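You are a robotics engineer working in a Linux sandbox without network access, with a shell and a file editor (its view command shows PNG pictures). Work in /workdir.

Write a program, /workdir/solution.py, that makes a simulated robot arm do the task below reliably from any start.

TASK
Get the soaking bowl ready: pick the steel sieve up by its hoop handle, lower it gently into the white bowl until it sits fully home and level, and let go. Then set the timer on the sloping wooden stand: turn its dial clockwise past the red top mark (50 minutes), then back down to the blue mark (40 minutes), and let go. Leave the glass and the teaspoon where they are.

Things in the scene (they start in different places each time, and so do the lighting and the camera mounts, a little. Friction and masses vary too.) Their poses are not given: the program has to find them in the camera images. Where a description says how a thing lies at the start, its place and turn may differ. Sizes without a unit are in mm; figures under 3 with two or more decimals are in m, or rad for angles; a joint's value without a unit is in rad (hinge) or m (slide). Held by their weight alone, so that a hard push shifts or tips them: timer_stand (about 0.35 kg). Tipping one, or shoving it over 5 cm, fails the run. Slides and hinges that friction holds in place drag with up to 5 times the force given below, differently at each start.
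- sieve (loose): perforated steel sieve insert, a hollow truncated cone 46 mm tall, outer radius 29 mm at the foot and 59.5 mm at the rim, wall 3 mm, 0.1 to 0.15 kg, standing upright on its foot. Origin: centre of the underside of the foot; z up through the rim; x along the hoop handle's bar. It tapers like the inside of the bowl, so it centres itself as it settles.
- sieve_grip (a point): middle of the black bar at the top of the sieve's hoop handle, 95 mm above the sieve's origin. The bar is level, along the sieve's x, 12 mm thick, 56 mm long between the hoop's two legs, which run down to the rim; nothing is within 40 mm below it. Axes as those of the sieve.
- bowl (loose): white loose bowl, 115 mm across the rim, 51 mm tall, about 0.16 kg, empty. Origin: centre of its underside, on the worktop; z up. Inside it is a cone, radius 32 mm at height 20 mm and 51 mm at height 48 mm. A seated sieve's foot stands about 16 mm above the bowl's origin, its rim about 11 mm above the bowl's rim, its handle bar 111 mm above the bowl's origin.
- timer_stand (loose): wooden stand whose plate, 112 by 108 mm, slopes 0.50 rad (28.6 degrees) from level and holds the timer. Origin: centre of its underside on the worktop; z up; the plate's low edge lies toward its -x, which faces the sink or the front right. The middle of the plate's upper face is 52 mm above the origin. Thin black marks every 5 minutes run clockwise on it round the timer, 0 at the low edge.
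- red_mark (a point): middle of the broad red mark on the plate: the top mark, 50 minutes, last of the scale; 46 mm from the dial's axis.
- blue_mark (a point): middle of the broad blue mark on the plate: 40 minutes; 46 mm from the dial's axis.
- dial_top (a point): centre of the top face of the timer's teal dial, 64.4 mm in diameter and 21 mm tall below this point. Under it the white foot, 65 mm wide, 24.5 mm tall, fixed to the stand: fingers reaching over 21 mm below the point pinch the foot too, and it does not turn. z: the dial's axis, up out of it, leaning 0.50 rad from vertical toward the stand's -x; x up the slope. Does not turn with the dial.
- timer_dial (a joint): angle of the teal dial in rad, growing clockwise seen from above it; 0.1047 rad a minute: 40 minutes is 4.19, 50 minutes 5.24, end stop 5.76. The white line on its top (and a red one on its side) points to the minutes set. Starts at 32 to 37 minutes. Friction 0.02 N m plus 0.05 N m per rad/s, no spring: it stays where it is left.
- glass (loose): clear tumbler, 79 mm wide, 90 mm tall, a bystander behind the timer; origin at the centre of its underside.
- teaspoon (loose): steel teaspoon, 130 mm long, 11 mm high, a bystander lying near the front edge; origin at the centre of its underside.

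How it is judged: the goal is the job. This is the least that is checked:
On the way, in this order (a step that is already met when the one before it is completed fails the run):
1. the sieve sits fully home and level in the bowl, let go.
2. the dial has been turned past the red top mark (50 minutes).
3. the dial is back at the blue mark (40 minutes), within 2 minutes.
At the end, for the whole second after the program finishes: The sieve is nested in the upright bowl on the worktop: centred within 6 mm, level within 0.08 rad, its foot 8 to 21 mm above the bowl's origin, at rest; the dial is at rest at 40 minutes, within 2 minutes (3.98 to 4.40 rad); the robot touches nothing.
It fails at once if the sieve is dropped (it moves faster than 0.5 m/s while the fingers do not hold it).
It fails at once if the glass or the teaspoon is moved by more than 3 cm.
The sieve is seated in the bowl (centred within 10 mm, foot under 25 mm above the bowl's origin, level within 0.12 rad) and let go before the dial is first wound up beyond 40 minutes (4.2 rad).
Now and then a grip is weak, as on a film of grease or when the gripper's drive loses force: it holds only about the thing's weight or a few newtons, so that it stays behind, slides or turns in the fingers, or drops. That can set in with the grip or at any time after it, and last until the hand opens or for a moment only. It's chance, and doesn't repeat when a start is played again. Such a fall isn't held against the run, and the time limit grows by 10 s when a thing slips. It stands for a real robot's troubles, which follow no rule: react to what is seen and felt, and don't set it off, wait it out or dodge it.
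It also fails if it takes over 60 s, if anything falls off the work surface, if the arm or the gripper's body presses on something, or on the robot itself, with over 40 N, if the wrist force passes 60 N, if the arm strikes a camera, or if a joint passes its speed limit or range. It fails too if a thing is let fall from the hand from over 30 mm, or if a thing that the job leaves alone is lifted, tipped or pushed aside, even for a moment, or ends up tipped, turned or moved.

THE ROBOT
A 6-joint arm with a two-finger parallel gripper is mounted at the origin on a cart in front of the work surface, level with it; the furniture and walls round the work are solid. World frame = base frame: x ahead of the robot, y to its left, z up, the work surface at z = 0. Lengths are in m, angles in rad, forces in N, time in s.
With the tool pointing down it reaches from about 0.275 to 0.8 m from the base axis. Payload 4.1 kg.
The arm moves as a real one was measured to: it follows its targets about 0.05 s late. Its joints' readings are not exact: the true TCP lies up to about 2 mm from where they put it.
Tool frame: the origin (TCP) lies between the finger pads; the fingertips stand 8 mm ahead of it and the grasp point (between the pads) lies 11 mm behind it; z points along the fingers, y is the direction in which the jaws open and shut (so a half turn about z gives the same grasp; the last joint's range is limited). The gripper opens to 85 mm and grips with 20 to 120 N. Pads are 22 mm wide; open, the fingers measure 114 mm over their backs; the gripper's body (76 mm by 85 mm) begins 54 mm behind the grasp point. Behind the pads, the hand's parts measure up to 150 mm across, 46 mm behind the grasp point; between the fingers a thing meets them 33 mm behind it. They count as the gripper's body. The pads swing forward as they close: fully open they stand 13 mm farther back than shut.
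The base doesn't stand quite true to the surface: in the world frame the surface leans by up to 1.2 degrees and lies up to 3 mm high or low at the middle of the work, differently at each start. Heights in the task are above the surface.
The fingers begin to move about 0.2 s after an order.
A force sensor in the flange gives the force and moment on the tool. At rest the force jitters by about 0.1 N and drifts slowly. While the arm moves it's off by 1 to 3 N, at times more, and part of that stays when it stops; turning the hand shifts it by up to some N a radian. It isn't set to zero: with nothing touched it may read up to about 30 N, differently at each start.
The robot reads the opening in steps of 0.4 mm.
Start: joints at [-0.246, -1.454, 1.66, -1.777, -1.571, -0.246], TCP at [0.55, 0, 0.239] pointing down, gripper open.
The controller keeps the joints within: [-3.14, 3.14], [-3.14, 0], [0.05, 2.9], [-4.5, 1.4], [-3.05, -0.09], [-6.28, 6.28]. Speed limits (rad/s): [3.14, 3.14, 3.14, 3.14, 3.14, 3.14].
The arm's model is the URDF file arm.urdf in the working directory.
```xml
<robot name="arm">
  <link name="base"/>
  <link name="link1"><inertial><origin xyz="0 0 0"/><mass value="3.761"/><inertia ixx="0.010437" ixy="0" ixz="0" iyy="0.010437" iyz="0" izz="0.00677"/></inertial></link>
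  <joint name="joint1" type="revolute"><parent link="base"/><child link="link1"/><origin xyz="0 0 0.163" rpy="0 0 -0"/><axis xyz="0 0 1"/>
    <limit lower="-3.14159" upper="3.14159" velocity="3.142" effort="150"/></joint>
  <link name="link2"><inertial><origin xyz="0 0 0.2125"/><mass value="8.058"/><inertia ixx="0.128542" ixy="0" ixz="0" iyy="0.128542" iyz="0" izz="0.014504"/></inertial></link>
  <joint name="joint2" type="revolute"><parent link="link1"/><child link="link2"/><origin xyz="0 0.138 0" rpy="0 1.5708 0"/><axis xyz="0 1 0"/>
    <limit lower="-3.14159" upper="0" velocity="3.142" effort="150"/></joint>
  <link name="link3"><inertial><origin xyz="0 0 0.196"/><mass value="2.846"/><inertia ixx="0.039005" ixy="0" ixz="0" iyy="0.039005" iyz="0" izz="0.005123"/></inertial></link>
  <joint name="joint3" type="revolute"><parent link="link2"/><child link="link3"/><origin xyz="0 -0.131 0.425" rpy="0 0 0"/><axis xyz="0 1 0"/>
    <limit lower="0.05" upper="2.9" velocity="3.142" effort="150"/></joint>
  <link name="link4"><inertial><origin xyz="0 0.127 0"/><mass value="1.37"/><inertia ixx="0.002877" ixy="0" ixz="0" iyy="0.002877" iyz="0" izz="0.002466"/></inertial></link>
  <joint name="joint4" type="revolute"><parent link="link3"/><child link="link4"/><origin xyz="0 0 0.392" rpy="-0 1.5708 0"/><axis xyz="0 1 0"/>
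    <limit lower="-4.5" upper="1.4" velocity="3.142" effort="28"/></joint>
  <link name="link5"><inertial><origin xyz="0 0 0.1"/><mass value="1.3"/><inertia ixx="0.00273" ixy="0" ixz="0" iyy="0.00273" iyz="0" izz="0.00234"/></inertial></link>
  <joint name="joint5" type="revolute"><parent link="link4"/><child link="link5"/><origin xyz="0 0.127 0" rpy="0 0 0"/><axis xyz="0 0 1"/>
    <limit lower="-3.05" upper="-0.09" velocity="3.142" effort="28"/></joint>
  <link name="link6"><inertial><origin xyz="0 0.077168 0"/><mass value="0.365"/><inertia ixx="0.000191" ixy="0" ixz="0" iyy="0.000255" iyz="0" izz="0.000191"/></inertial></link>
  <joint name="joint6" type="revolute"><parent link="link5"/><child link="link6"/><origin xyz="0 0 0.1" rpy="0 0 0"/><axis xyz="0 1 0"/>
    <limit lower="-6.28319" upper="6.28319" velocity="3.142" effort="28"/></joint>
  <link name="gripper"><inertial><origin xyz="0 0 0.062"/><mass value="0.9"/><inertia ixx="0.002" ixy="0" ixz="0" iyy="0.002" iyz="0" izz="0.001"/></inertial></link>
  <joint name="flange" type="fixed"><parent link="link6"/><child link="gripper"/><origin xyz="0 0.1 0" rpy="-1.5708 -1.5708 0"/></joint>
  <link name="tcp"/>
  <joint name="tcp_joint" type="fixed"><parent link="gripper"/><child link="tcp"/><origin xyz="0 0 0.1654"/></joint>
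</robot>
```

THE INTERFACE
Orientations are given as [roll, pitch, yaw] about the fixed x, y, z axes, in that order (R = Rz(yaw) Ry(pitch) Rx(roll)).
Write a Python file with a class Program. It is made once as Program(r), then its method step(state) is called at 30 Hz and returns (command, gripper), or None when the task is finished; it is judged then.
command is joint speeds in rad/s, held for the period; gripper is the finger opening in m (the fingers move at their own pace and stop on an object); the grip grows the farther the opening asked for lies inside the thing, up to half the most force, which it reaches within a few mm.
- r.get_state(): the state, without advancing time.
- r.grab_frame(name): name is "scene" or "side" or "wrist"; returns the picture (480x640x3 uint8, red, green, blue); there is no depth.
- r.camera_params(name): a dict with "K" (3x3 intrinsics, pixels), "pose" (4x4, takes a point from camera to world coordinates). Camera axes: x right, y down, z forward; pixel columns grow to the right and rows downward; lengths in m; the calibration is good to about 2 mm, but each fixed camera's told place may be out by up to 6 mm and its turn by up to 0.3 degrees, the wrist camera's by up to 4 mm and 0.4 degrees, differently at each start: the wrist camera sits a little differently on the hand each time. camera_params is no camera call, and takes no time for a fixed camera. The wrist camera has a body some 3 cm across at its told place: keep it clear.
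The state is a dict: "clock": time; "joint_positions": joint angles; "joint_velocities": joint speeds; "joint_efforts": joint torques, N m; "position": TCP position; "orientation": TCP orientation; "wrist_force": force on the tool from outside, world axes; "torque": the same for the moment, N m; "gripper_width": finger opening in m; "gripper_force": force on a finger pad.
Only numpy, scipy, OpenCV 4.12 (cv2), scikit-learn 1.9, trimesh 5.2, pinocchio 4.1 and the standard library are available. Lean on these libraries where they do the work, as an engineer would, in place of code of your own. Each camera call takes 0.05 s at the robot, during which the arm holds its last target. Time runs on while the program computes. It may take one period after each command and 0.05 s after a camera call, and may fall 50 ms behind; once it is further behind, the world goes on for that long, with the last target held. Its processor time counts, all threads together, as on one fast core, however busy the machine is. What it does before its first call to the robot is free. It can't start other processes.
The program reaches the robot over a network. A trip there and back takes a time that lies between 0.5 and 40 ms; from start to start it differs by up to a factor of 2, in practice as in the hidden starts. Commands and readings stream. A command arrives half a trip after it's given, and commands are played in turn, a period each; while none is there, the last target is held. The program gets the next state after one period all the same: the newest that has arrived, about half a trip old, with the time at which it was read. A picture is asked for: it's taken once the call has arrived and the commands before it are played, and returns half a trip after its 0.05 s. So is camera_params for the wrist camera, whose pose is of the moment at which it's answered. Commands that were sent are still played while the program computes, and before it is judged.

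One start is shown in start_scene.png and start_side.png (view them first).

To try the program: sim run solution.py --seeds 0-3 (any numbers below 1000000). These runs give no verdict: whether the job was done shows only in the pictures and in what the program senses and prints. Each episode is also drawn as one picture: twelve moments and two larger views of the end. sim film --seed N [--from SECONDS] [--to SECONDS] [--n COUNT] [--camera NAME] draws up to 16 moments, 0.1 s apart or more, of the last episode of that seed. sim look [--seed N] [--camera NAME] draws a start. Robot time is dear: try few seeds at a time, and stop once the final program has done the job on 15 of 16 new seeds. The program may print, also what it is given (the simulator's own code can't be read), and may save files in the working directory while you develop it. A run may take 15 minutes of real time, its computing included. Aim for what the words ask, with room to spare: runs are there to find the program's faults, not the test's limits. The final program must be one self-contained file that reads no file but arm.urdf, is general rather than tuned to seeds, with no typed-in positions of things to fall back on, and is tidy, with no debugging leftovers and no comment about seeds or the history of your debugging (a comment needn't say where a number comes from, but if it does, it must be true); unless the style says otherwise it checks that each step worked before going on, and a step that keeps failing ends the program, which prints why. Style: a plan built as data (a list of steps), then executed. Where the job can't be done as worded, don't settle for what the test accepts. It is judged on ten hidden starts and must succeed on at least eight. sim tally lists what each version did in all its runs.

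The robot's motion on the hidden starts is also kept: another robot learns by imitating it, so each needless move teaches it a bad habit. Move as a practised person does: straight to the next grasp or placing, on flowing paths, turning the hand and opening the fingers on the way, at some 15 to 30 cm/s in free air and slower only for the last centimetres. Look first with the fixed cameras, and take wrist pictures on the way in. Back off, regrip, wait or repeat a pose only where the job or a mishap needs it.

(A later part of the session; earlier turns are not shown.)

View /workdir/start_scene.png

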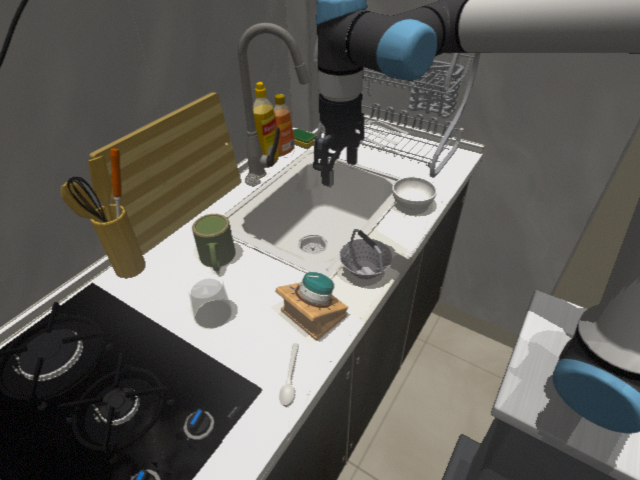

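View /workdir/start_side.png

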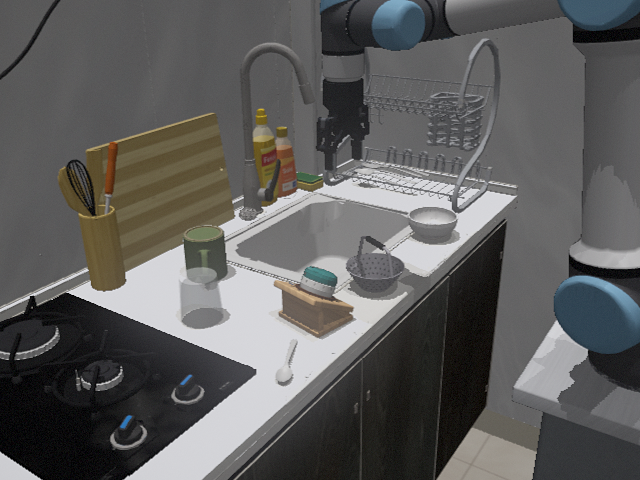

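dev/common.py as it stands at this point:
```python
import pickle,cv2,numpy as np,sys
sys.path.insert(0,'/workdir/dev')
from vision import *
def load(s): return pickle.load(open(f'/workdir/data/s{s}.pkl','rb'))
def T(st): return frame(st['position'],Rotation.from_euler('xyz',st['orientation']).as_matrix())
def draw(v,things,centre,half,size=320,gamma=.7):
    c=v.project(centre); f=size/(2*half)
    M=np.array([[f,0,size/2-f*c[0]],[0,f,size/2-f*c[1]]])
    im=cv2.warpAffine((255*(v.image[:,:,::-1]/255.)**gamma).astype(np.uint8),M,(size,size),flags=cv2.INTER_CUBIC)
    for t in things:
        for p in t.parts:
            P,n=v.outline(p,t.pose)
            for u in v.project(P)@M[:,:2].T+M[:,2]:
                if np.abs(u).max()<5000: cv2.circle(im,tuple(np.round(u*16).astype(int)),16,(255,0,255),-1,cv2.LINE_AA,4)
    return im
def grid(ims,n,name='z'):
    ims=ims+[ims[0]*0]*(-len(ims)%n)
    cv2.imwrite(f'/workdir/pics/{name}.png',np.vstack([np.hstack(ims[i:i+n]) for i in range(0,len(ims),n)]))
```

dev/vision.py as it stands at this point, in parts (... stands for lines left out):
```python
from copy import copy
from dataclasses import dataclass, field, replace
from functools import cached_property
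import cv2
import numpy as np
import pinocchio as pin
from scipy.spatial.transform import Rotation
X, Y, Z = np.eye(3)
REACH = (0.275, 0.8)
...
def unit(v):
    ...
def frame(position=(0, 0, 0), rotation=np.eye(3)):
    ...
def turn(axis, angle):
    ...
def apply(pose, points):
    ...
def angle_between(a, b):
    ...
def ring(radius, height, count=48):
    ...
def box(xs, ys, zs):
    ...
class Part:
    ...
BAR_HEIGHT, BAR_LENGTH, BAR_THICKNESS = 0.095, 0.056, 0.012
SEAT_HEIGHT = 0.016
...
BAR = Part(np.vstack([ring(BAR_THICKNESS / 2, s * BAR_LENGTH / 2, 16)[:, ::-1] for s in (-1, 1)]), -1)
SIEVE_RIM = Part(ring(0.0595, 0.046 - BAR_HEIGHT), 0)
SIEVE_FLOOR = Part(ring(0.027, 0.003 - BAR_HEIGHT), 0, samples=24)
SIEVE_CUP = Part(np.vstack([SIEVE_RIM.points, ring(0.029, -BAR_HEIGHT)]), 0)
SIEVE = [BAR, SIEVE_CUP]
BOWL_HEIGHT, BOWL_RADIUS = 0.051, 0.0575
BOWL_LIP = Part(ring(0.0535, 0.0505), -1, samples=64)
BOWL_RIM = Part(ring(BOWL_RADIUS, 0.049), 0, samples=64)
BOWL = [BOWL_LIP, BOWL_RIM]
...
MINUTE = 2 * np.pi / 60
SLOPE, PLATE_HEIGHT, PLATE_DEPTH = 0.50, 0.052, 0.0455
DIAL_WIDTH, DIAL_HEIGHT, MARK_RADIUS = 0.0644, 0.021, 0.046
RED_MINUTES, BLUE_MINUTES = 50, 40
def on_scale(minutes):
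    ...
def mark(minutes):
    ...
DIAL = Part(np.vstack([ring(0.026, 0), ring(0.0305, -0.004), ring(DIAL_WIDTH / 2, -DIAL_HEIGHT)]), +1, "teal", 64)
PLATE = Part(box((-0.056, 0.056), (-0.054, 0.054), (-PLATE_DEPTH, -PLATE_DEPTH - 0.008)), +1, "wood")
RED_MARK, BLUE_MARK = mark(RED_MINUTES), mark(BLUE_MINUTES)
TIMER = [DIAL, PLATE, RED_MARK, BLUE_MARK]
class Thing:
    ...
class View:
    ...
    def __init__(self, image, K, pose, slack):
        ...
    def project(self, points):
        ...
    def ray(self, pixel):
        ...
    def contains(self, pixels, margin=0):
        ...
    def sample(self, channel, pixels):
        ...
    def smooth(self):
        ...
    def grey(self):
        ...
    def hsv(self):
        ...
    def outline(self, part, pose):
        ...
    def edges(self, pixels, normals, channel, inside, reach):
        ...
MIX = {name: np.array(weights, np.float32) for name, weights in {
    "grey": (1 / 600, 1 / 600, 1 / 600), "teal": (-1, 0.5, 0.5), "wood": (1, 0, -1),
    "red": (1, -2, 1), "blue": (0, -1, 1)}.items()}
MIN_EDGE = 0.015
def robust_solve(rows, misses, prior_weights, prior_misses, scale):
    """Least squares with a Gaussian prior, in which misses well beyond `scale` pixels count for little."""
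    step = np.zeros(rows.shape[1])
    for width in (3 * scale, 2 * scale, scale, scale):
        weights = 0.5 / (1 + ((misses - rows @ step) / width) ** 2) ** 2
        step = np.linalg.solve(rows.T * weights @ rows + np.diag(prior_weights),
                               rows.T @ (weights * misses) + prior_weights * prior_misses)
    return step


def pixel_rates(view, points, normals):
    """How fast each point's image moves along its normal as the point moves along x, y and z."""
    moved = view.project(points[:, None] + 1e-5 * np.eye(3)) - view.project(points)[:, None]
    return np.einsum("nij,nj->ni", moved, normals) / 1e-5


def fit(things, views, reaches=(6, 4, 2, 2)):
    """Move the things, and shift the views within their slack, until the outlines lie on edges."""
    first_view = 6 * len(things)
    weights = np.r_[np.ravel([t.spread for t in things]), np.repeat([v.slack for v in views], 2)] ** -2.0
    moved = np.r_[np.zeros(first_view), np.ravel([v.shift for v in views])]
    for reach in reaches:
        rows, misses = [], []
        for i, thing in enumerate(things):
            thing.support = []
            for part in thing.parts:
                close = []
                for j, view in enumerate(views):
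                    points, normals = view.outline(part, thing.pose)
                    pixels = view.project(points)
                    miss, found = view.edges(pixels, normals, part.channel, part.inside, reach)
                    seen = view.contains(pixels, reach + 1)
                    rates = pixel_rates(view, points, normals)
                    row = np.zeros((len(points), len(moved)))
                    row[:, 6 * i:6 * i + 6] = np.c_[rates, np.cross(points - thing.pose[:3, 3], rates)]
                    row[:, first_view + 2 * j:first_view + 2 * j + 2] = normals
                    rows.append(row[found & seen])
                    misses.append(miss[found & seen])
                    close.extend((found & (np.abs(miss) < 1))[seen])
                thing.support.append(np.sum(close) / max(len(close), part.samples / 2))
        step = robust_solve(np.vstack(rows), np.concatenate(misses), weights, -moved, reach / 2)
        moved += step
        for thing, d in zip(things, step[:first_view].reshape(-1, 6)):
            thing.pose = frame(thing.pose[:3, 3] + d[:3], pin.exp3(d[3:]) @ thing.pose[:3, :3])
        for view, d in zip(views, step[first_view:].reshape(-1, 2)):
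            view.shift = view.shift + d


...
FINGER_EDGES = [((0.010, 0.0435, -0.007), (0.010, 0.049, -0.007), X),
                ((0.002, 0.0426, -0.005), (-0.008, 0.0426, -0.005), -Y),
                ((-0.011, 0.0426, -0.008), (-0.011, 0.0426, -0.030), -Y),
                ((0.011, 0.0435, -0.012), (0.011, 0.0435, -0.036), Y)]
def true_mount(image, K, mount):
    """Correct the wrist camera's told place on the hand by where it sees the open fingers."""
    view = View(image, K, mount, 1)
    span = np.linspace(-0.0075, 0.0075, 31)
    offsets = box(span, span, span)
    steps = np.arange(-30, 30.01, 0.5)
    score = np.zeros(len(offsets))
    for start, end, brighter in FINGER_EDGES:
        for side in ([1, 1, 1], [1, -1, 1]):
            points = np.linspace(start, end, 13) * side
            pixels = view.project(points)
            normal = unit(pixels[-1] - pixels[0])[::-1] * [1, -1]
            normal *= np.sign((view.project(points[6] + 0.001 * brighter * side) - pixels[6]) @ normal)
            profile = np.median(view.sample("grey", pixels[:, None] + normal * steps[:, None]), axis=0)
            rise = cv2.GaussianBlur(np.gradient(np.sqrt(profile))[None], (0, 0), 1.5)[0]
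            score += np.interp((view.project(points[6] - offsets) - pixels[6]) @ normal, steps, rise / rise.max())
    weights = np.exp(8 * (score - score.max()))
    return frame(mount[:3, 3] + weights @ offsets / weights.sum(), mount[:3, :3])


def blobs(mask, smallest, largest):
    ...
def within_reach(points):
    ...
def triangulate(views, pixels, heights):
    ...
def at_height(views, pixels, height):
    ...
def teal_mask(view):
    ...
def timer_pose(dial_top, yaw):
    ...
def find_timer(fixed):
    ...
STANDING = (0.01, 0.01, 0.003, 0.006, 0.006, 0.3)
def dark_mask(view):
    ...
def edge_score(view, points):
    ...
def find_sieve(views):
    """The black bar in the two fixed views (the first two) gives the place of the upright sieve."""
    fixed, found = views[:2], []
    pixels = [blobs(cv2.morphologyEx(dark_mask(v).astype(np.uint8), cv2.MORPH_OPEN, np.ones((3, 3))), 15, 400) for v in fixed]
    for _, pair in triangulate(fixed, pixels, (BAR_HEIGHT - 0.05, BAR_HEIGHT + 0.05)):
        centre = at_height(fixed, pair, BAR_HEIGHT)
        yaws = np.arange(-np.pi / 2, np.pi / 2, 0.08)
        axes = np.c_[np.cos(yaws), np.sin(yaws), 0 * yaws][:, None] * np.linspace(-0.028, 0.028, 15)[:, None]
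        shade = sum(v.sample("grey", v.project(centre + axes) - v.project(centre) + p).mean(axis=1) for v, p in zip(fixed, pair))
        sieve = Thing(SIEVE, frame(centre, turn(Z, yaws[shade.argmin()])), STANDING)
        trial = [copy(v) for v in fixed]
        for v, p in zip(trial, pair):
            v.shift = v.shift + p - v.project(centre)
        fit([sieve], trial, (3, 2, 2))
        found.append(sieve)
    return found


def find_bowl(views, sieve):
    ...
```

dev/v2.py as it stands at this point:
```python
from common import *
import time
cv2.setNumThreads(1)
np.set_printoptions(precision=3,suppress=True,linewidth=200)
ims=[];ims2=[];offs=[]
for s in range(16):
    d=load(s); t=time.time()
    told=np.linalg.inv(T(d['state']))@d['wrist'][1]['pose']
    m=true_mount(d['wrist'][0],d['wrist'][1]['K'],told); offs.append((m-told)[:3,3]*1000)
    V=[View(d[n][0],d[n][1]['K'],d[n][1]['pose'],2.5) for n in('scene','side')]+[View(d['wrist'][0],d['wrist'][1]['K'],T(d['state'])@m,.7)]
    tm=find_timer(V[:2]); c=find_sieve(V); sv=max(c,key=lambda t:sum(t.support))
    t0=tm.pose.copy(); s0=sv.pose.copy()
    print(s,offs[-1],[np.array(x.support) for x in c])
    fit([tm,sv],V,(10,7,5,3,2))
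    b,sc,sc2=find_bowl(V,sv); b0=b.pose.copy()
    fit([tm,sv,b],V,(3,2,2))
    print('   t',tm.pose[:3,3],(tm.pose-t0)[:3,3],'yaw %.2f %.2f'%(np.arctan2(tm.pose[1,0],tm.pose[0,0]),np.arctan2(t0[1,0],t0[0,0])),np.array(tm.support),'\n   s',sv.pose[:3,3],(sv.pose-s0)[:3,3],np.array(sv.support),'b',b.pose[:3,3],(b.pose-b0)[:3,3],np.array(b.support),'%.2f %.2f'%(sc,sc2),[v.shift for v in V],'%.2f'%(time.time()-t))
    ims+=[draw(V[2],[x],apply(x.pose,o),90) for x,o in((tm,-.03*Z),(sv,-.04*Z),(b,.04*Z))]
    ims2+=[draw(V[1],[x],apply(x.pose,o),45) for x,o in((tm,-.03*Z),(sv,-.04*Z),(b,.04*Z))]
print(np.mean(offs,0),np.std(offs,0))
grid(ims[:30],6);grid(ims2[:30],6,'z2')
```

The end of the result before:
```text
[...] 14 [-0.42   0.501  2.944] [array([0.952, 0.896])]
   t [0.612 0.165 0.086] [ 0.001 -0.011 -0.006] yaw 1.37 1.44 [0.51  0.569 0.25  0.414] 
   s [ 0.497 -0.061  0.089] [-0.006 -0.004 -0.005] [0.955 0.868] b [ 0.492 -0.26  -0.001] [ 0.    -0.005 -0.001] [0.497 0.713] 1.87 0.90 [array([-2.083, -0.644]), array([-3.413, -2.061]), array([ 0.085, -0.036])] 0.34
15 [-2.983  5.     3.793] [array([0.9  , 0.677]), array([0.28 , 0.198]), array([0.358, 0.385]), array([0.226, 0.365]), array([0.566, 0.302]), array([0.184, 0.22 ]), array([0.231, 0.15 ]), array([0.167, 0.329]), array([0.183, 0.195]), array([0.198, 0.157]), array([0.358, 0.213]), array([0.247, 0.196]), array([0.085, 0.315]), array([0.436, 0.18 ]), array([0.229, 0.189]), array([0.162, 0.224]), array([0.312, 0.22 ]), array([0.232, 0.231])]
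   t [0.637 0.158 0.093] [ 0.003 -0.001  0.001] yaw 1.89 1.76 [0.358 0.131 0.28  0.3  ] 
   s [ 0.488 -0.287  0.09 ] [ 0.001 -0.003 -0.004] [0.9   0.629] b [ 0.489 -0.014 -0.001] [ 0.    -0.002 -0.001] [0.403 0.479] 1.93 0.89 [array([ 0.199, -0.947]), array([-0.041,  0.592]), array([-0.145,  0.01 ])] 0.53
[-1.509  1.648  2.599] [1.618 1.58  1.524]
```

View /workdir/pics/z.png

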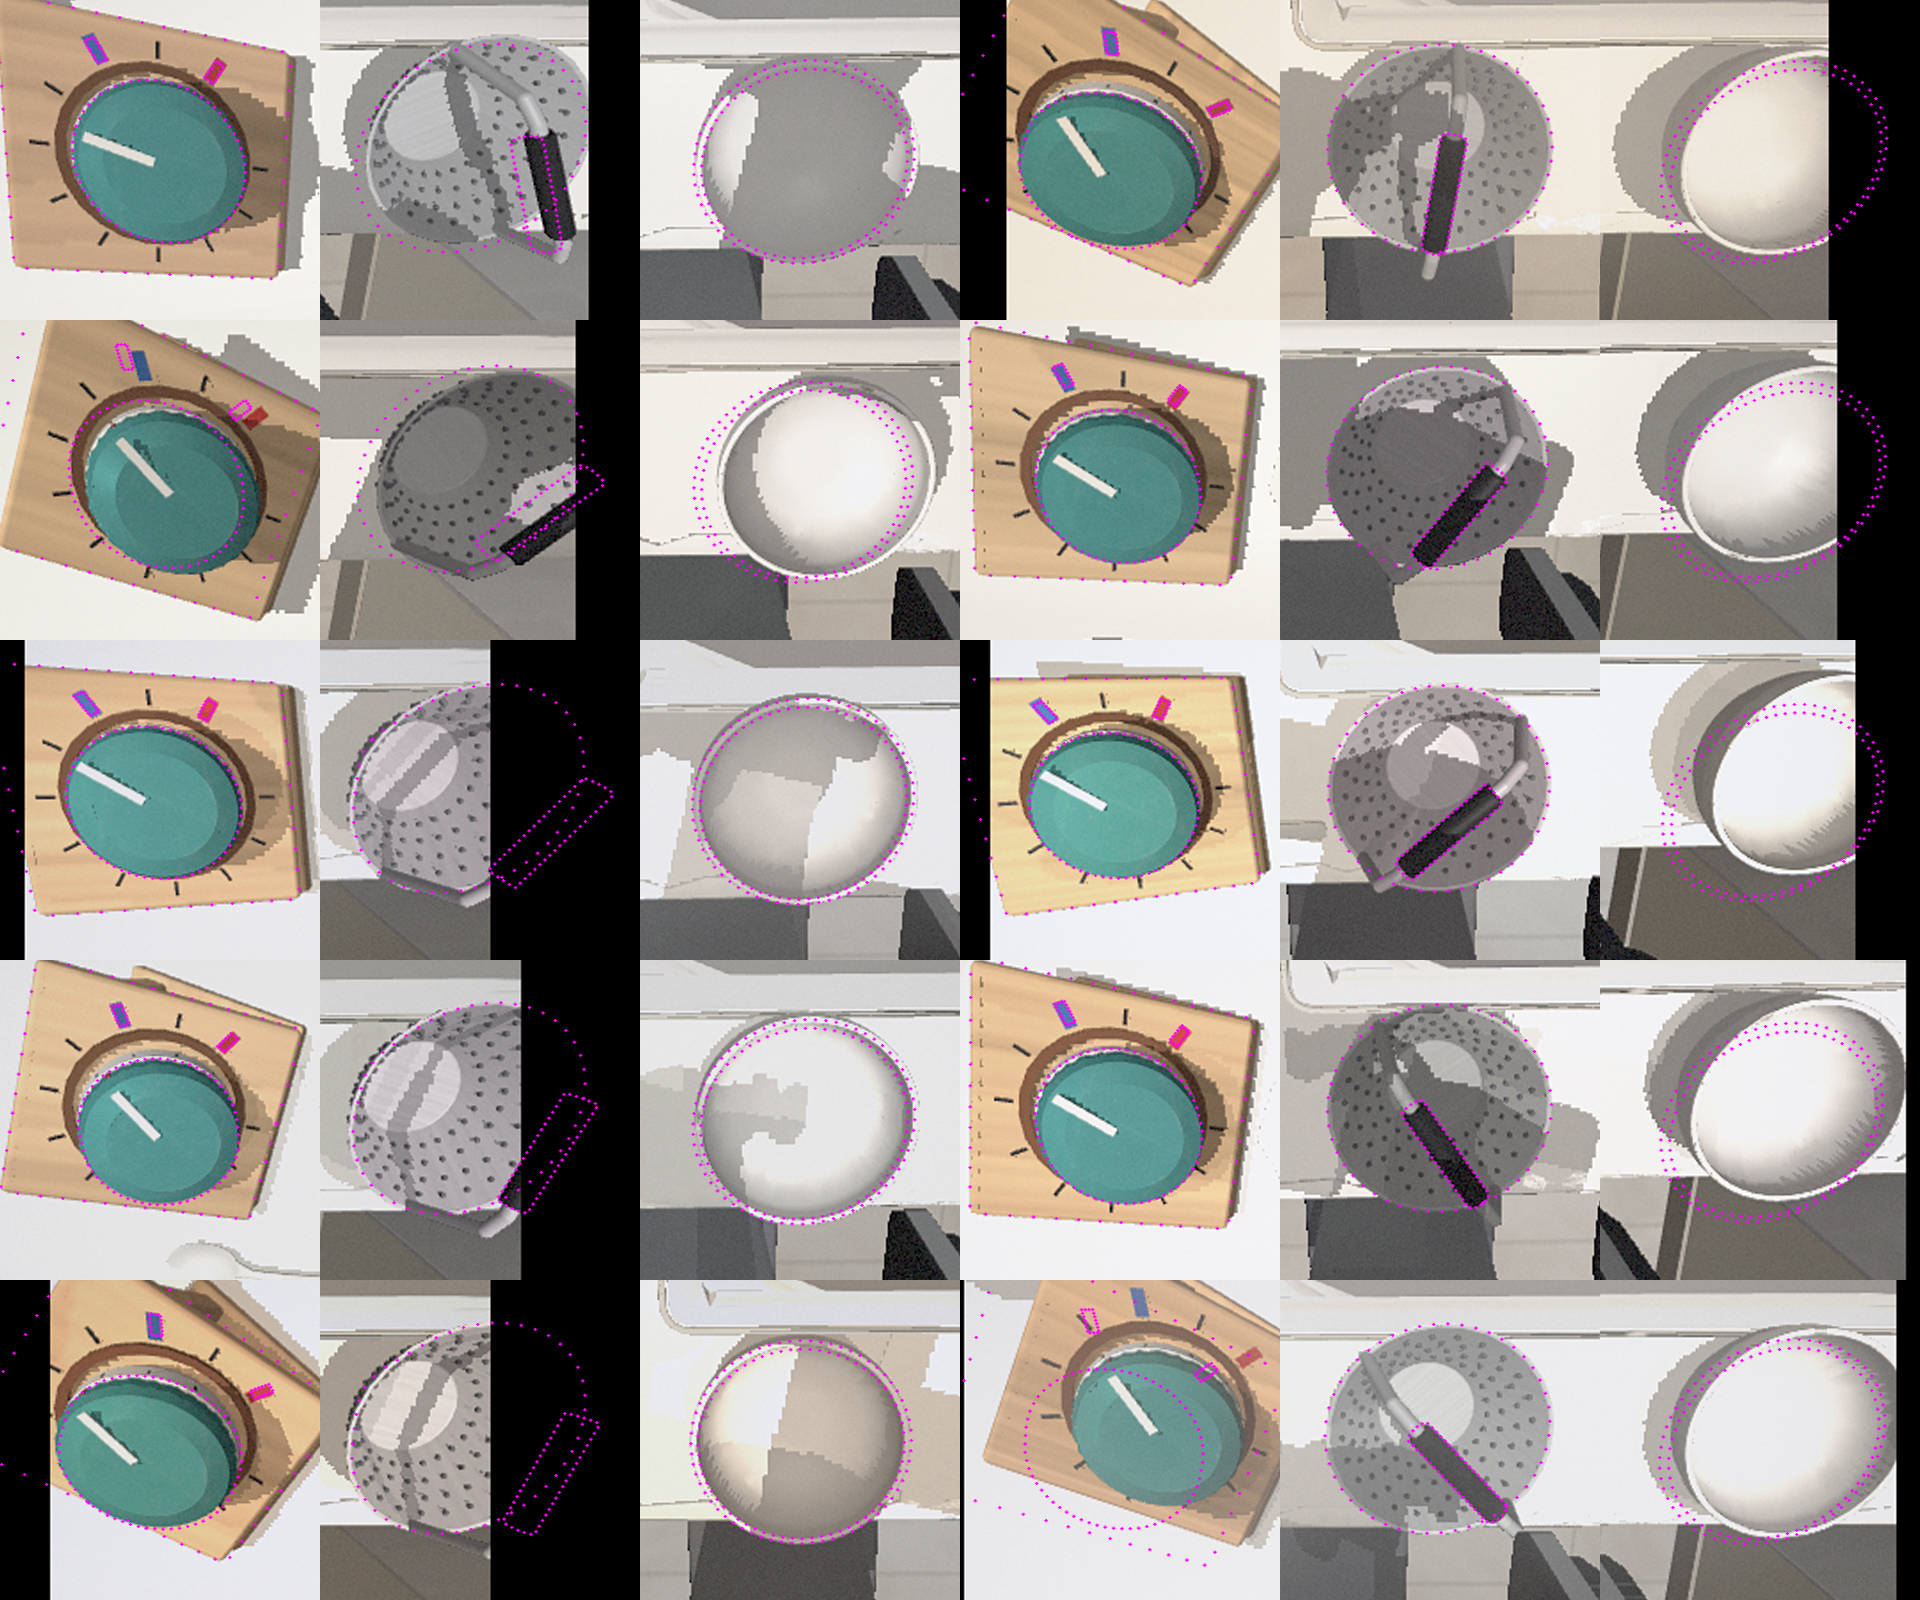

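```bash
cd /workdir/dev; python - <<'E'
s=open('vision.py').read()
s=s.replace('''def fit(things, views, reaches=(6, 4, 2, 2)):
    """Move the things, and shift the views within their slack, until the outlines lie on edges."""
''','''def lock_on(view, thing, distance):
    """The shift in the picture, up to `distance` at the thing, that lays its outlines best on edges."""
    span = distance * view.K[0, 0] / np.linalg.norm(thing.pose[:3, 3] - view.pose[:3, 3])
    outlines = [(part, view.project(points), normals) for part in thing.parts for points, normals in [view.outline(part, thing.pose)]]
    best, step = np.zeros(2), max(span / 10, 1)
    for offsets, gap in ((np.arange(-span, span + step, step), max(0.7 * step, 1)), (np.linspace(-step, step, 5), 1)):
        shifts = best + box(offsets, offsets, (0,))[:, :2]
        score = -0.05 * np.sum(shifts ** 2, axis=1) / span ** 2
        for part, pixels, normals in outlines:
            pixels = pixels + shifts[:, None]
            drop = view.sample(part.channel, pixels - gap * normals) - view.sample(part.channel, pixels + gap * normals)
            drop = drop * part.inside if part.inside else np.abs(drop)
            score += np.mean(drop / (np.abs(drop) + 0.05) * view.contains(pixels), axis=1) / len(outlines)
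        best = shifts[score.argmax()]
    return best


def fit(things, views, distance, reaches=(3, 3, 2, 2)):
    """Move the things, and shift the views within their slack, until the outlines lie on edges."""
    locks = np.array([[lock_on(view, thing, distance) if distance else (0, 0) for view in views] for thing in things], float)
''')
s=s.replace('''                    pixels = view.project(points)
                    miss, found = view.edges(pixels, normals, part.channel, part.inside, reach)
''','''                    pixels = view.project(points) + locks[i, j]
                    miss, found = view.edges(pixels, normals, part.channel, part.inside, reach)
                    miss += normals @ locks[i, j]
''')
s=s.replace("        moved += step\n","        moved += step\n        locks[:] = 0\n")
s=s.replace("for width in (3 * scale, 2 * scale, scale, scale):","for width in (np.inf, 4 * scale, 2 * scale, scale, scale):")
s=s.replace("fit([sieve], trial, (3, 2, 2))","fit([sieve], trial, 0, (3, 2))")
open('vision.py','w').write(s)
s=open('v2.py').read()
s=s.replace("fit([tm,sv],V,(10,7,5,3,2))","").replace("fit([tm,sv,b],V,(3,2,2))","fit([tm,sv,b],V,.02)").replace("print(s,offs[-1],[np.array(x.support) for x in c])","print(s,end='')")
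open('v2.py','w').write(s)
E
python v2.py; python - <<'E'
from common import *
d=load(1); cv2.imwrite('/workdir/pics/z3.png',np.hstack([cv2.resize(d[n][0][:240,220:540,::-1],None,fx=3,fy=3) for n in('scene','side')]))
E
```

View /workdir/pics/z.png

View /workdir/pics/z3.png

```text
0   t [0.625 0.133 0.093] [ 0.003 -0.006  0.001] yaw 1.41 1.36 [0.56 0.5  0.48 0.5 ] 
   s [ 0.5   -0.24   0.091] [ 0.005 -0.008 -0.003] [0.924 0.708] b [ 0.495 -0.069  0.   ] [ 0.    -0.003  0.   ] [0.649 0.719] 1.24 0.86 [array([ 1.814, -0.098]), array([-1.333,  3.411]), array([ 0.085, -0.16 ])] 0.34
1   t [0.608 0.191 0.087] [-0.001 -0.007 -0.005] yaw 0.86 0.88 [0.361 0.458 0.333 0.345] 
   s [ 0.494 -0.015  0.094] [-0.006  0.003  0.   ] [0.881 0.84 ] b [ 0.492 -0.278 -0.001] [-0.    -0.005 -0.001] [0.601 0.841] 1.76 0.93 [array([-2.301,  0.511]), array([ 0.093, -1.353]), array([0.026, 0.118])] 0.40
2   t [0.633 0.141 0.09 ] [ 0.003 -0.017 -0.002] yaw 1.12 1.12 [0.437 0.411 0.375 0.433] 
   s [ 0.497 -0.253  0.091] [ 0.002 -0.02  -0.002] [0.925 0.864] b [ 0.492 -0.066  0.   ] [ 0.003 -0.018  0.   ] [0.672 0.833] 1.60 0.84 [array([-0.878,  4.498]), array([-4.267,  3.31 ]), array([0.45 , 0.063])] 0.50
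3   t [0.589 0.145 0.089] [-0.001 -0.007 -0.003] yaw 1.36 1.44 [0.567 0.354 0.5   0.464] 
   s [ 0.485 -0.072  0.088] [-0.003 -0.001 -0.006] [0.907 0.903] b [ 0.488 -0.277 -0.008] [ 0.002 -0.01  -0.008] [0.579 0.921] 1.89 1.04 [array([-1.821, -0.899]), array([-0.516, -3.07 ]), array([ 0.026, -0.392])] 0.44
4   t [0.597 0.185 0.09 ] [-0.002 -0.004 -0.002] yaw 1.51 1.52 [0.616 0.496 0.417 0.483] 
   s [ 0.497 -0.285  0.094] [-0.005  0.003 -0.001] [0.955 0.886] b [ 0.501 -0.048  0.001] [-0.003 -0.     0.001] [0.5   0.745] 2.00 1.16 [array([-0.53 , -1.835]), array([-1.785,  0.689]), array([-0.106,  0.253])] 0.34
5   t [0.567 0.192 0.092] [-0.004 -0.004 -0.   ] yaw 1.56 1.60 [0.561 0.412 0.542 0.552] 
   s [ 0.499 -0.028  0.092] [-0.006  0.004 -0.001] [0.926 0.812] b [ 0.487 -0.282 -0.007] [ 0.004 -0.018 -0.007] [0.552 0.868] 1.72 1.23 [array([-2.594, -0.996]), array([-0.842,  0.281]), array([-0.083,  0.078])] 0.43
6   t [0.558 0.141 0.093] [-0.008 -0.003  0.001] yaw 1.21 1.28 [0.388 0.514 0.435 0.519] 
   s [ 0.503 -0.263  0.095] [-0.007  0.005  0.   ] [0.895 0.889] b [ 0.495 -0.063  0.003] [-0.003 -0.     0.003] [0.638 0.688] 2.11 1.15 [array([-2.838, -1.15 ]), array([-1.055, -0.846]), array([0.086, 0.472])] 0.46
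7   t [0.593 0.138 0.093] [-0.001 -0.007  0.001] yaw 1.34 1.44 [0.517 0.458 0.458 0.517] 
   s [ 0.494 -0.021  0.092] [-0.002 -0.005 -0.003] [0.956 0.84 ] b [ 0.489 -0.244 -0.008] [ 0.003 -0.022 -0.008] [0.587 0.831] 2.03 0.97 [array([-0.454,  1.276]), array([-3.227, -1.011]), array([ 0.148, -0.108])] 0.37
8   t [0.598 0.197 0.088] [-0.004 -0.003 -0.004] yaw 0.80 0.96 [0.418 0.435 0.417 0.536] 
   s [ 0.501 -0.285  0.094] [-0.005  0.007 -0.002] [0.96  0.837] b [ 0.491 -0.013  0.001] [-0.007 -0.001  0.001] [0.711 0.833] 1.81 0.92 [array([-2.648, -1.591]), array([ 1.397, -2.819]), array([-0.038,  0.072])] 0.33
9   t [0.609 0.159 0.082] [ 0.006 -0.016 -0.01 ] yaw 1.02 0.96 [0.526 0.632 0.458 0.464] 
   s [ 0.499 -0.069  0.088] [-0.    -0.01  -0.006] [0.9   0.681] b [ 0.506 -0.211  0.002] [ 0.011 -0.001  0.002] [0.186 0.328] 1.76 0.84 [array([-0.385, -1.111]), array([-4.247,  1.555]), array([ 0.143, -0.133])] 0.33
10   t [0.574 0.227 0.092] [-0.005 -0.003  0.   ] yaw 1.03 0.96 [0.311 0.407 0.5   0.393] 
   s [ 0.497 -0.302  0.093] [ 0.    -0.008 -0.002] [0.982 0.874] b [ 0.502 -0.074  0.001] [-0.002 -0.011  0.001] [0.566 0.635] 1.88 0.98 [array([-0.312,  0.367]), array([-2.366,  2.062]), array([0.183, 0.181])] 0.30
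11   t [0.595 0.254 0.093] [-0.003 -0.006  0.001] yaw 1.67 1.68 [0.457 0.274 0.2   0.   ] 
   s [ 0.488 -0.238  0.093] [-0.006 -0.002 -0.002] [0.939 0.707] b [ 0.488 -0.051 -0.002] [-0.001 -0.009 -0.002] [0.719 0.781] 1.60 0.65 [array([0.77 , 1.131]), array([-5.024, -1.521]), array([0.22 , 0.117])] 0.41
12   t [0.498 0.249 0.085] [-0.    -0.009 -0.007] yaw 1.28 1.28 [0.383 0.341 0.409 0.273] 
   s [ 0.488 -0.015  0.092] [-0.006  0.002 -0.002] [0.929 0.847] b [ 0.49  -0.294 -0.001] [-0.002 -0.006 -0.001] [0.579 0.915] 1.98 1.28 [array([-0.52 , -1.208]), array([-3.522, -1.426]), array([ 0.145, -0.048])] 0.53
13   t [0.561 0.225 0.089] [-0.    -0.003 -0.003] yaw 0.83 0.80 [0.438 0.444 0.478 0.37 ] 
   s [ 0.5   -0.024  0.093] [-0.002  0.004 -0.001] [0.957 0.903] b [ 0.486 -0.238 -0.003] [ 0.    -0.007 -0.003] [0.563 0.855] 2.17 1.08 [array([ 0.309, -0.501]), array([-0.099, -0.618]), array([-0.066, -0.109])] 0.40
14   t [0.612 0.164 0.088] [ 0.001 -0.012 -0.004] yaw 1.36 1.44 [0.642 0.514 0.5   0.467] 
   s [ 0.498 -0.061  0.091] [-0.006 -0.003 -0.002] [0.955 0.875] b [ 0.496 -0.268 -0.003] [-0.002 -0.01  -0.003] [0.603 0.896] 2.06 1.02 [array([-1.945,  0.348]), array([-3.276, -1.135]), array([ 0.24 , -0.049])] 0.33
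15   t [0.64  0.15  0.092] [ 0.005 -0.009 -0.   ] yaw 1.61 1.76 [0.635 0.3   0.48  0.4  ] 
   s [ 0.495 -0.299  0.09 ] [ 0.008 -0.015 -0.003] [0.88  0.733] b [ 0.496 -0.025 -0.001] [ 0.007 -0.013 -0.001] [0.695 0.693] 1.86 0.89 [array([0.901, 2.436]), array([0.289, 3.203]), array([ 0.16 , -0.215])] 0.52
[-1.509  1.648  2.599] [1.618 1.58  1.524]
```

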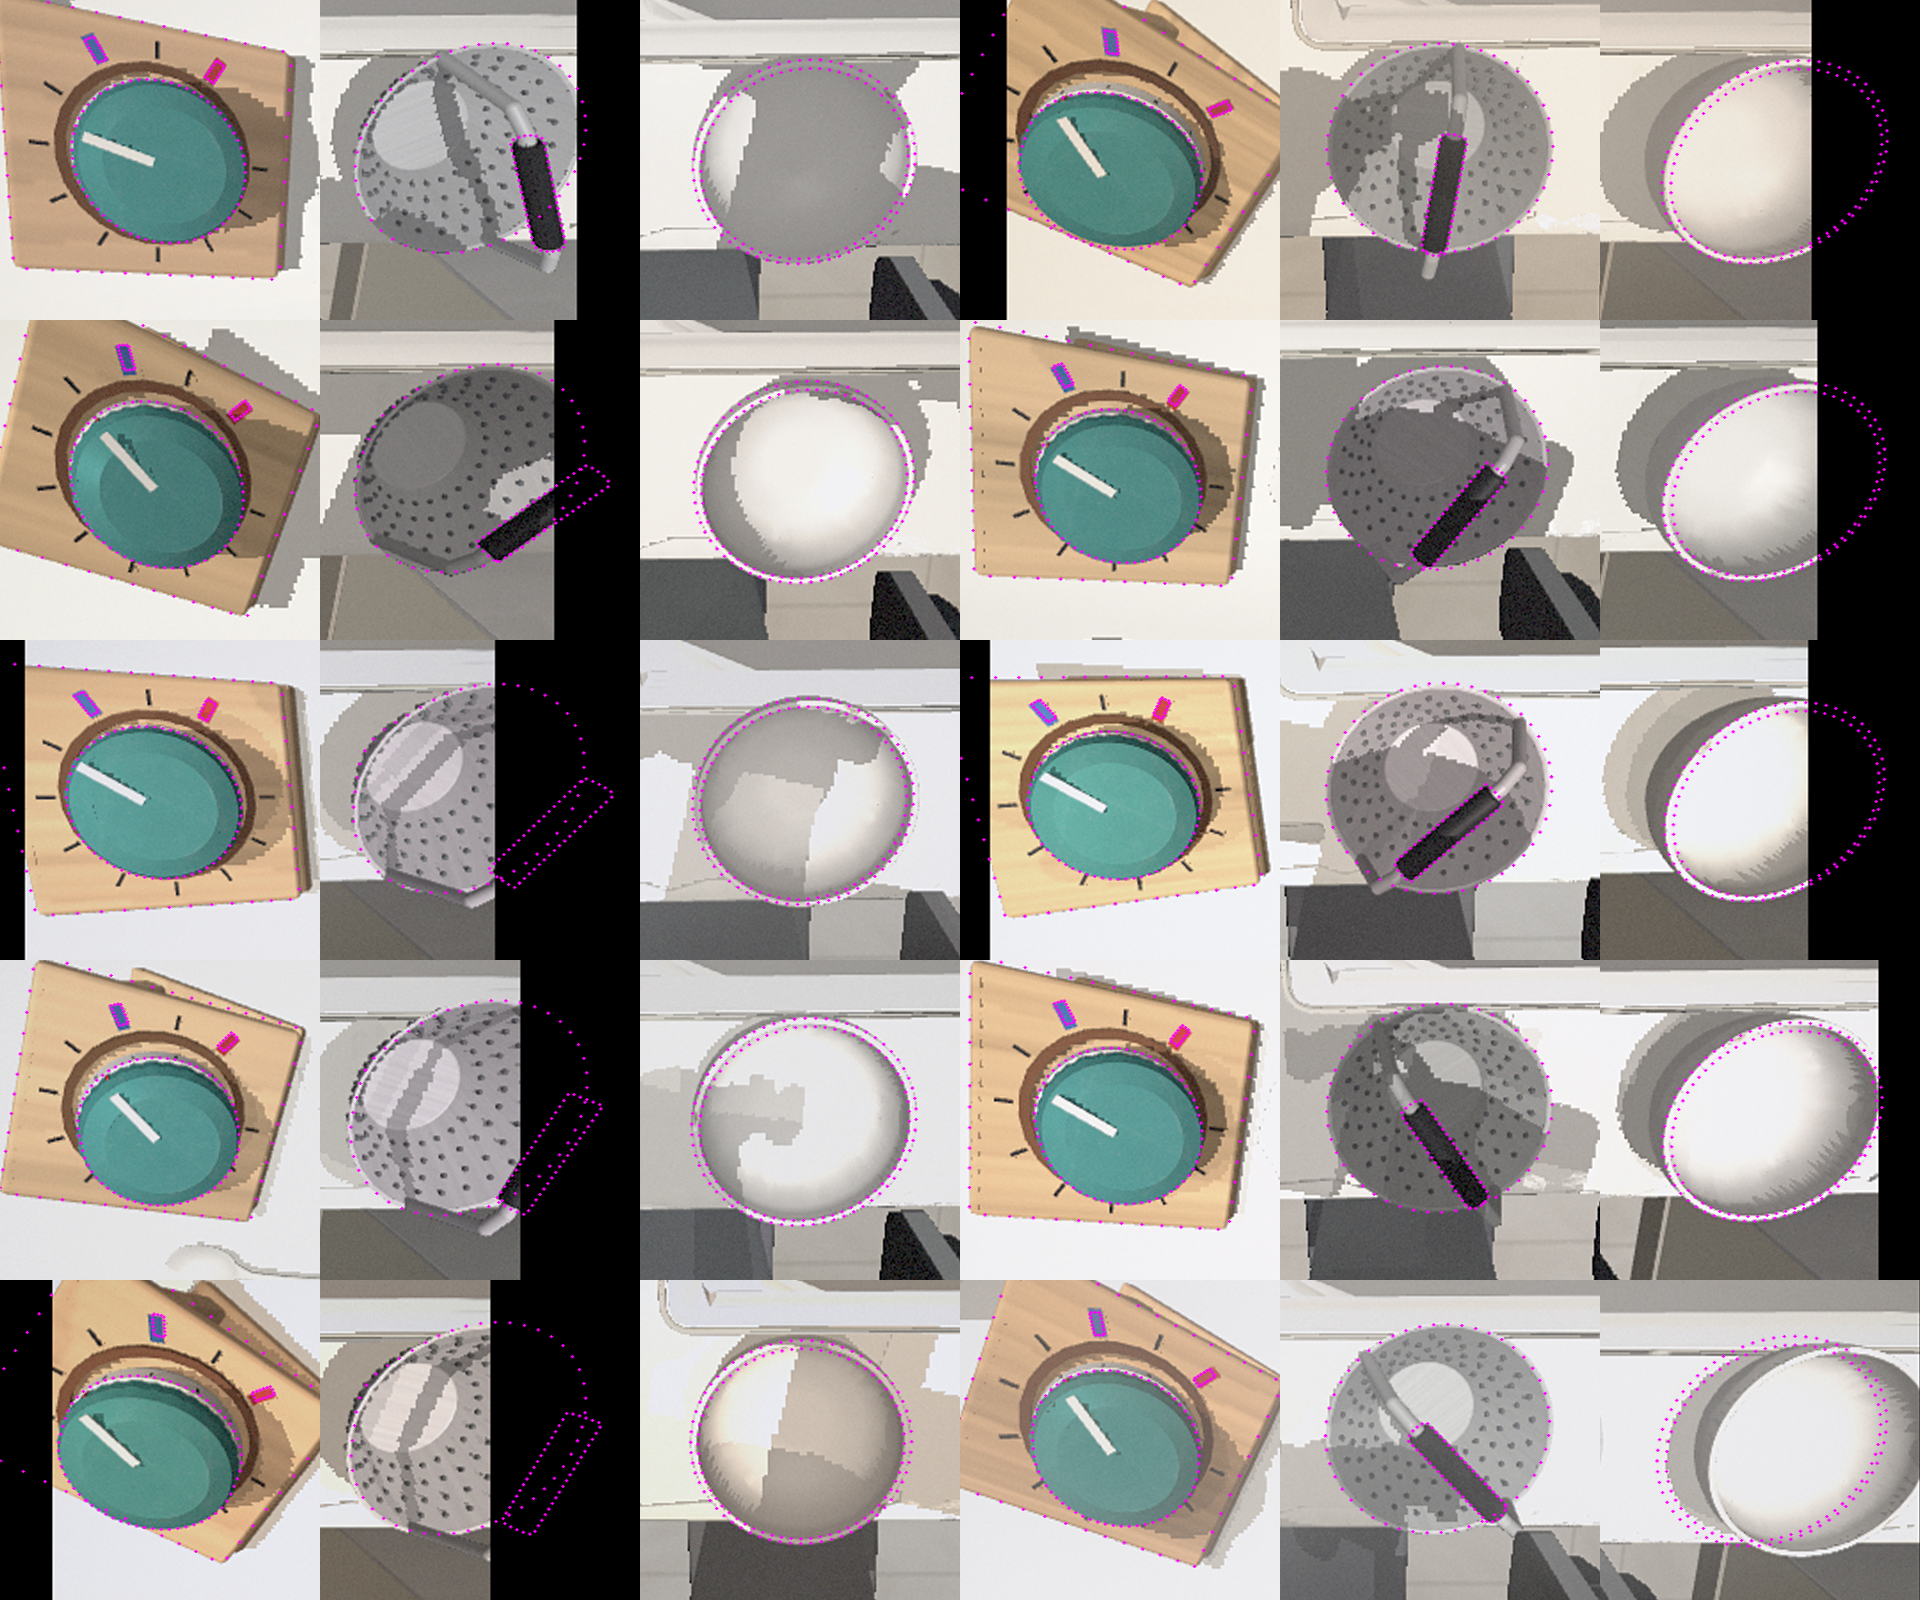

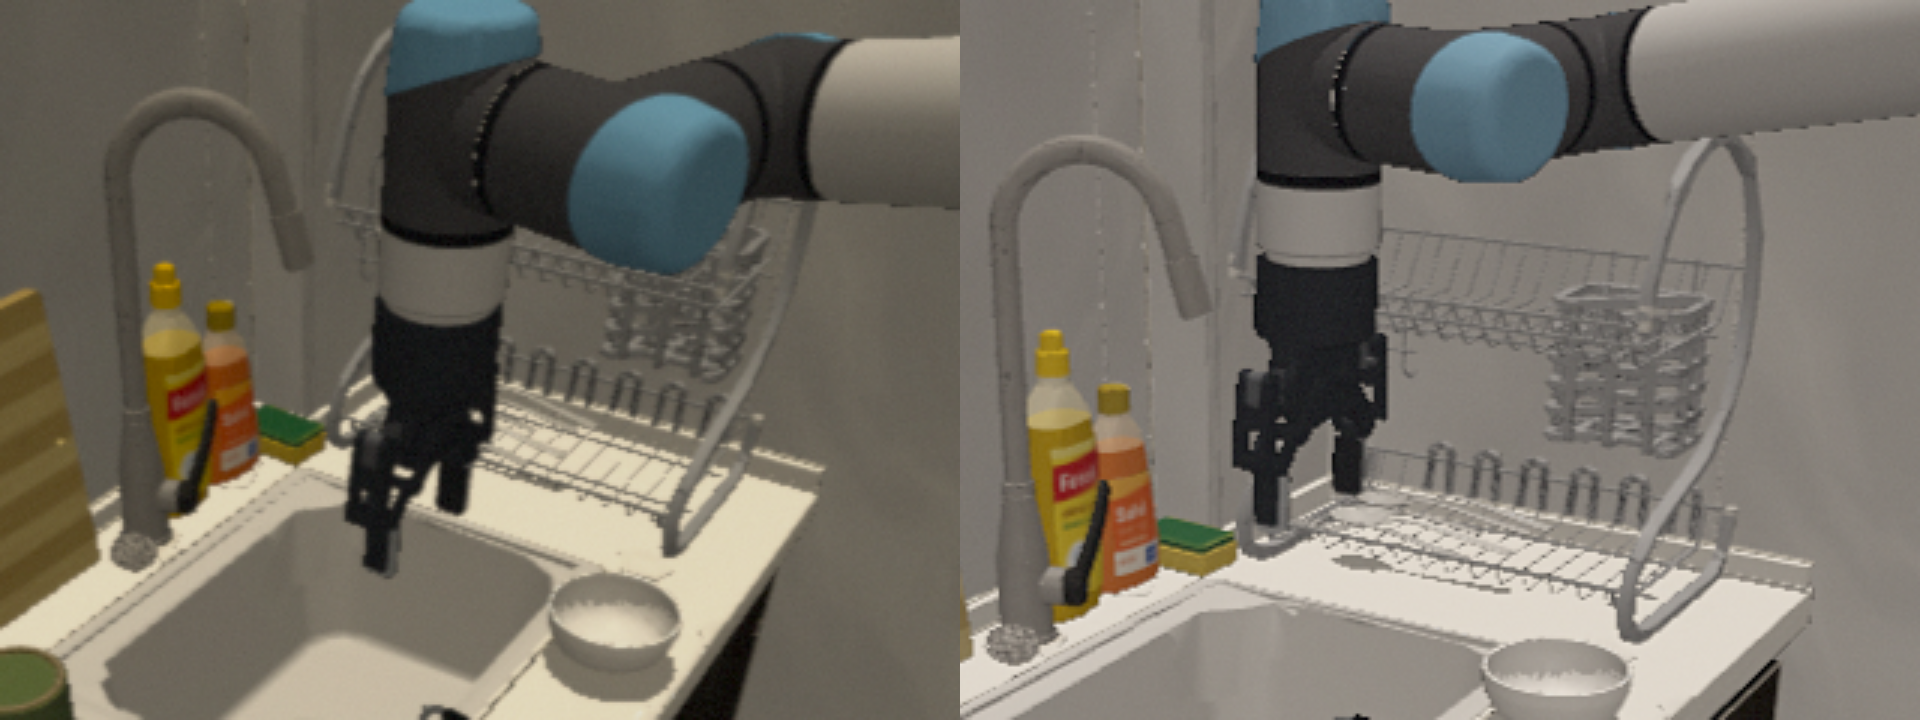

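```bash
cd /workdir/dev; python - <<'E'
from common import *
d=load(1);V=[View(d[n][0],d[n][1]['K'],d[n][1]['pose'],2.5) for n in('scene','side')]
for a,b in(((298,268),(1197,316)),((672,550),(1632,637)),((140,520),(1030,630))):
    ra=V[0].ray(np.array(a)/3+[220,0]);rb=V[1].ray((np.array(b)-[960,0])/3+[220,0])
    s,t=np.linalg.lstsq(np.c_[ra,-rb],V[1].pose[:3,3]-V[0].pose[:3,3],rcond=None)[0];print(V[0].pose[:3,3]+s*ra)
E
cat > motion.py <<'E'


# ---------------------------------------------------------------- moving

RATE = 30.0
JOINT_SPEED = 2.4


class Arm:
    """Kinematics of the TCP."""

    def __init__(self):
        self.model = pin.buildModelFromUrdf("arm.urdf")
        self.data = self.model.createData()
        self.tcp = self.model.getFrameId("tcp")

    def pose(self, q):
        pin.framesForwardKinematics(self.model, self.data, q)
        return self.data.oMf[self.tcp].homogeneous

    def solve(self, target, q):
        for _ in range(3):
            pose = self.pose(q)
            error = np.r_[target[:3, 3] - pose[:3, 3], pin.log3(target[:3, :3] @ pose[:3, :3].T)]
            J = pin.computeFrameJacobian(self.model, self.data, q, self.tcp, pin.LOCAL_WORLD_ALIGNED)
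            q = q + np.linalg.solve(J.T @ J + 1e-6 * np.eye(6), J.T @ error)
        return q


@dataclass
class Stroke:
    shift: np.ndarray
    spin: np.ndarray
    duration: float
    elapsed: float = 0.0

    @property
    def left(self):
        return self.duration - self.elapsed

    @property
    def share(self):
        return (1 - np.cos(np.pi * min(self.elapsed / self.duration, 1))) / 2


class Path:
    """The TCP's target as a sum of smooth strokes: strokes that overlap in time round off their corners."""

    def __init__(self, pose):
        self.base, self.strokes = pose.copy(), []

    def _after(self, strokes, whole):
        pose = self.base.copy()
        for stroke in strokes:
            share = 1 if whole else stroke.share
            pose[:3, 3] += share * stroke.shift
            pose[:3, :3] = pin.exp3(share * stroke.spin) @ pose[:3, :3]
        return pose

    @property
    def now(self):
        return self._after(self.strokes, False)

    @property
    def end(self):
        return self._after(self.strokes, True)

    def to(self, goal, speed, spin_speed=1.0, at_least=0.3):
        """Add a stroke that makes the path end at `goal`, at about these mean speeds."""
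        end = self.end
        shift, spin = goal[:3, 3] - end[:3, 3], pin.log3(goal[:3, :3] @ end[:3, :3].T)
        duration = max(np.linalg.norm(shift) / speed, np.linalg.norm(spin) / spin_speed, at_least)
        self.strokes.append(Stroke(shift, spin, duration))
        return self.strokes[-1]

    def advance(self):
        for stroke in self.strokes:
            stroke.elapsed += 1 / RATE
        while self.strokes and self.strokes[0].left <= 0:
            self.base = self._after([self.strokes.pop(0)], True)

    def halt(self):
        self.base, self.strokes = self.now, []
E
cat > cal_body.py <<'E'

import pickle
DOWN=np.diag([1.,-1,-1])
class Program:
    def __init__(s,r):
        s.r=r; s.arm=Arm(); cv2.setNumThreads(1); s.st=r.get_state(); s.q=s.st['joint_positions'].copy(); s.path=Path(s.arm.pose(s.q)); s.g=.085; s.log=[];s.pics=[]; s.gen=s.run()
    def pic(s,tag):
        a=s.st; im=s.r.grab_frame('wrist'); b=s.r.get_state(); s.pics.append((tag,im,a,b,s.q.copy()))
    def go(s,T,sp=.2):
        k=s.path.to(T,sp,1.3)
        while k.left>-.2: yield
    def run(s):
        r=s.r; d={n:(r.grab_frame(n),r.camera_params(n)) for n in('scene','side','wrist')}; d['state']=s.st
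        V=[View(d[n][0],d[n][1]['K'],d[n][1]['pose'],2.5) for n in('scene','side')]
        tm=find_timer(V); sv=max(find_sieve(V),key=lambda t:sum(t.support)); b=find_bowl(V,sv)[0]
        yield
        for m in (30,38,46,54):
            yield from s.go(tm.pose@frame(.07*Z,on_scale(m)@DOWN)); s.pic('t')
        yield from s.go(tm.pose@frame(.025*Z,on_scale(42)@DOWN)); s.pic('t')
        yield from s.go(frame(tm.pose[:3,3]+[-.03,0,.12],turn(Z,.3)@DOWN)); s.pic('t')
        k=s.path.to(frame(tm.pose[:3,3]+[-.06,-.15,.12],turn(Z,.3)@DOWN),.15)
        while k.share<.3: yield
        s.pic('m')
        while k.share<.75: yield
        s.pic('m')
        c=sorted([sv.pose[:3,3],b.pose[:3,3]],key=lambda p:-p[1])
        for p in c:
            for yaw in (-.7,.7):
                yield from s.go(frame([p[0],p[1],.16],turn(Z,yaw)@DOWN)); s.pic('b' if p[2]<.05 else 's')
        pickle.dump((d,s.pics,s.log),open('/workdir/data/tmp.pkl','wb'))
    def step(s,st):
        s.st=st; s.log.append((st,s.q.copy()))
        try: next(s.gen)
        except StopIteration: return None
        s.path.advance(); q=s.arm.solve(s.path.now,s.q); v=(q-s.q)*RATE; s.q=q
        return v,s.g
E
cat vision.py motion.py cal_body.py > cal.py; cd ..; for s in 0 5; do sim run dev/cal.py --seeds $s; mv data/tmp.pkl data/cal$s.pkl; done
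```

```text
[ 0.80983333 -0.24177208  0.28521031]
[ 0.50340961 -0.44725843  0.01006267]
[ 0.98407784 -0.21737601 -0.01100782]
seed 0: stopped at 60.00 s: out of time (60.0 s, 0.12 s of it while the program computed)
  peaks (forces smoothed over 0.04 s; joint_speed as a share of its limit): {'wrist_N': 0.76, 'joint_speed': 0.61}
seed 0 drawn, picture: /workdir/pics/film_19_0.png
1 run
seed 5: stopped at 60.00 s: out of time (60.0 s, 0.17 s of it while the program computed)
  peaks (forces smoothed over 0.04 s; joint_speed as a share of its limit): {'wrist_N': 0.65, 'joint_speed': 0.6}
seed 5 drawn, picture: /workdir/pics/film_20_5.png
1 run
mv: cannot stat 'data/tmp.pkl': No such file or directory
mv: cannot stat 'data/tmp.pkl': No such file or directory
```

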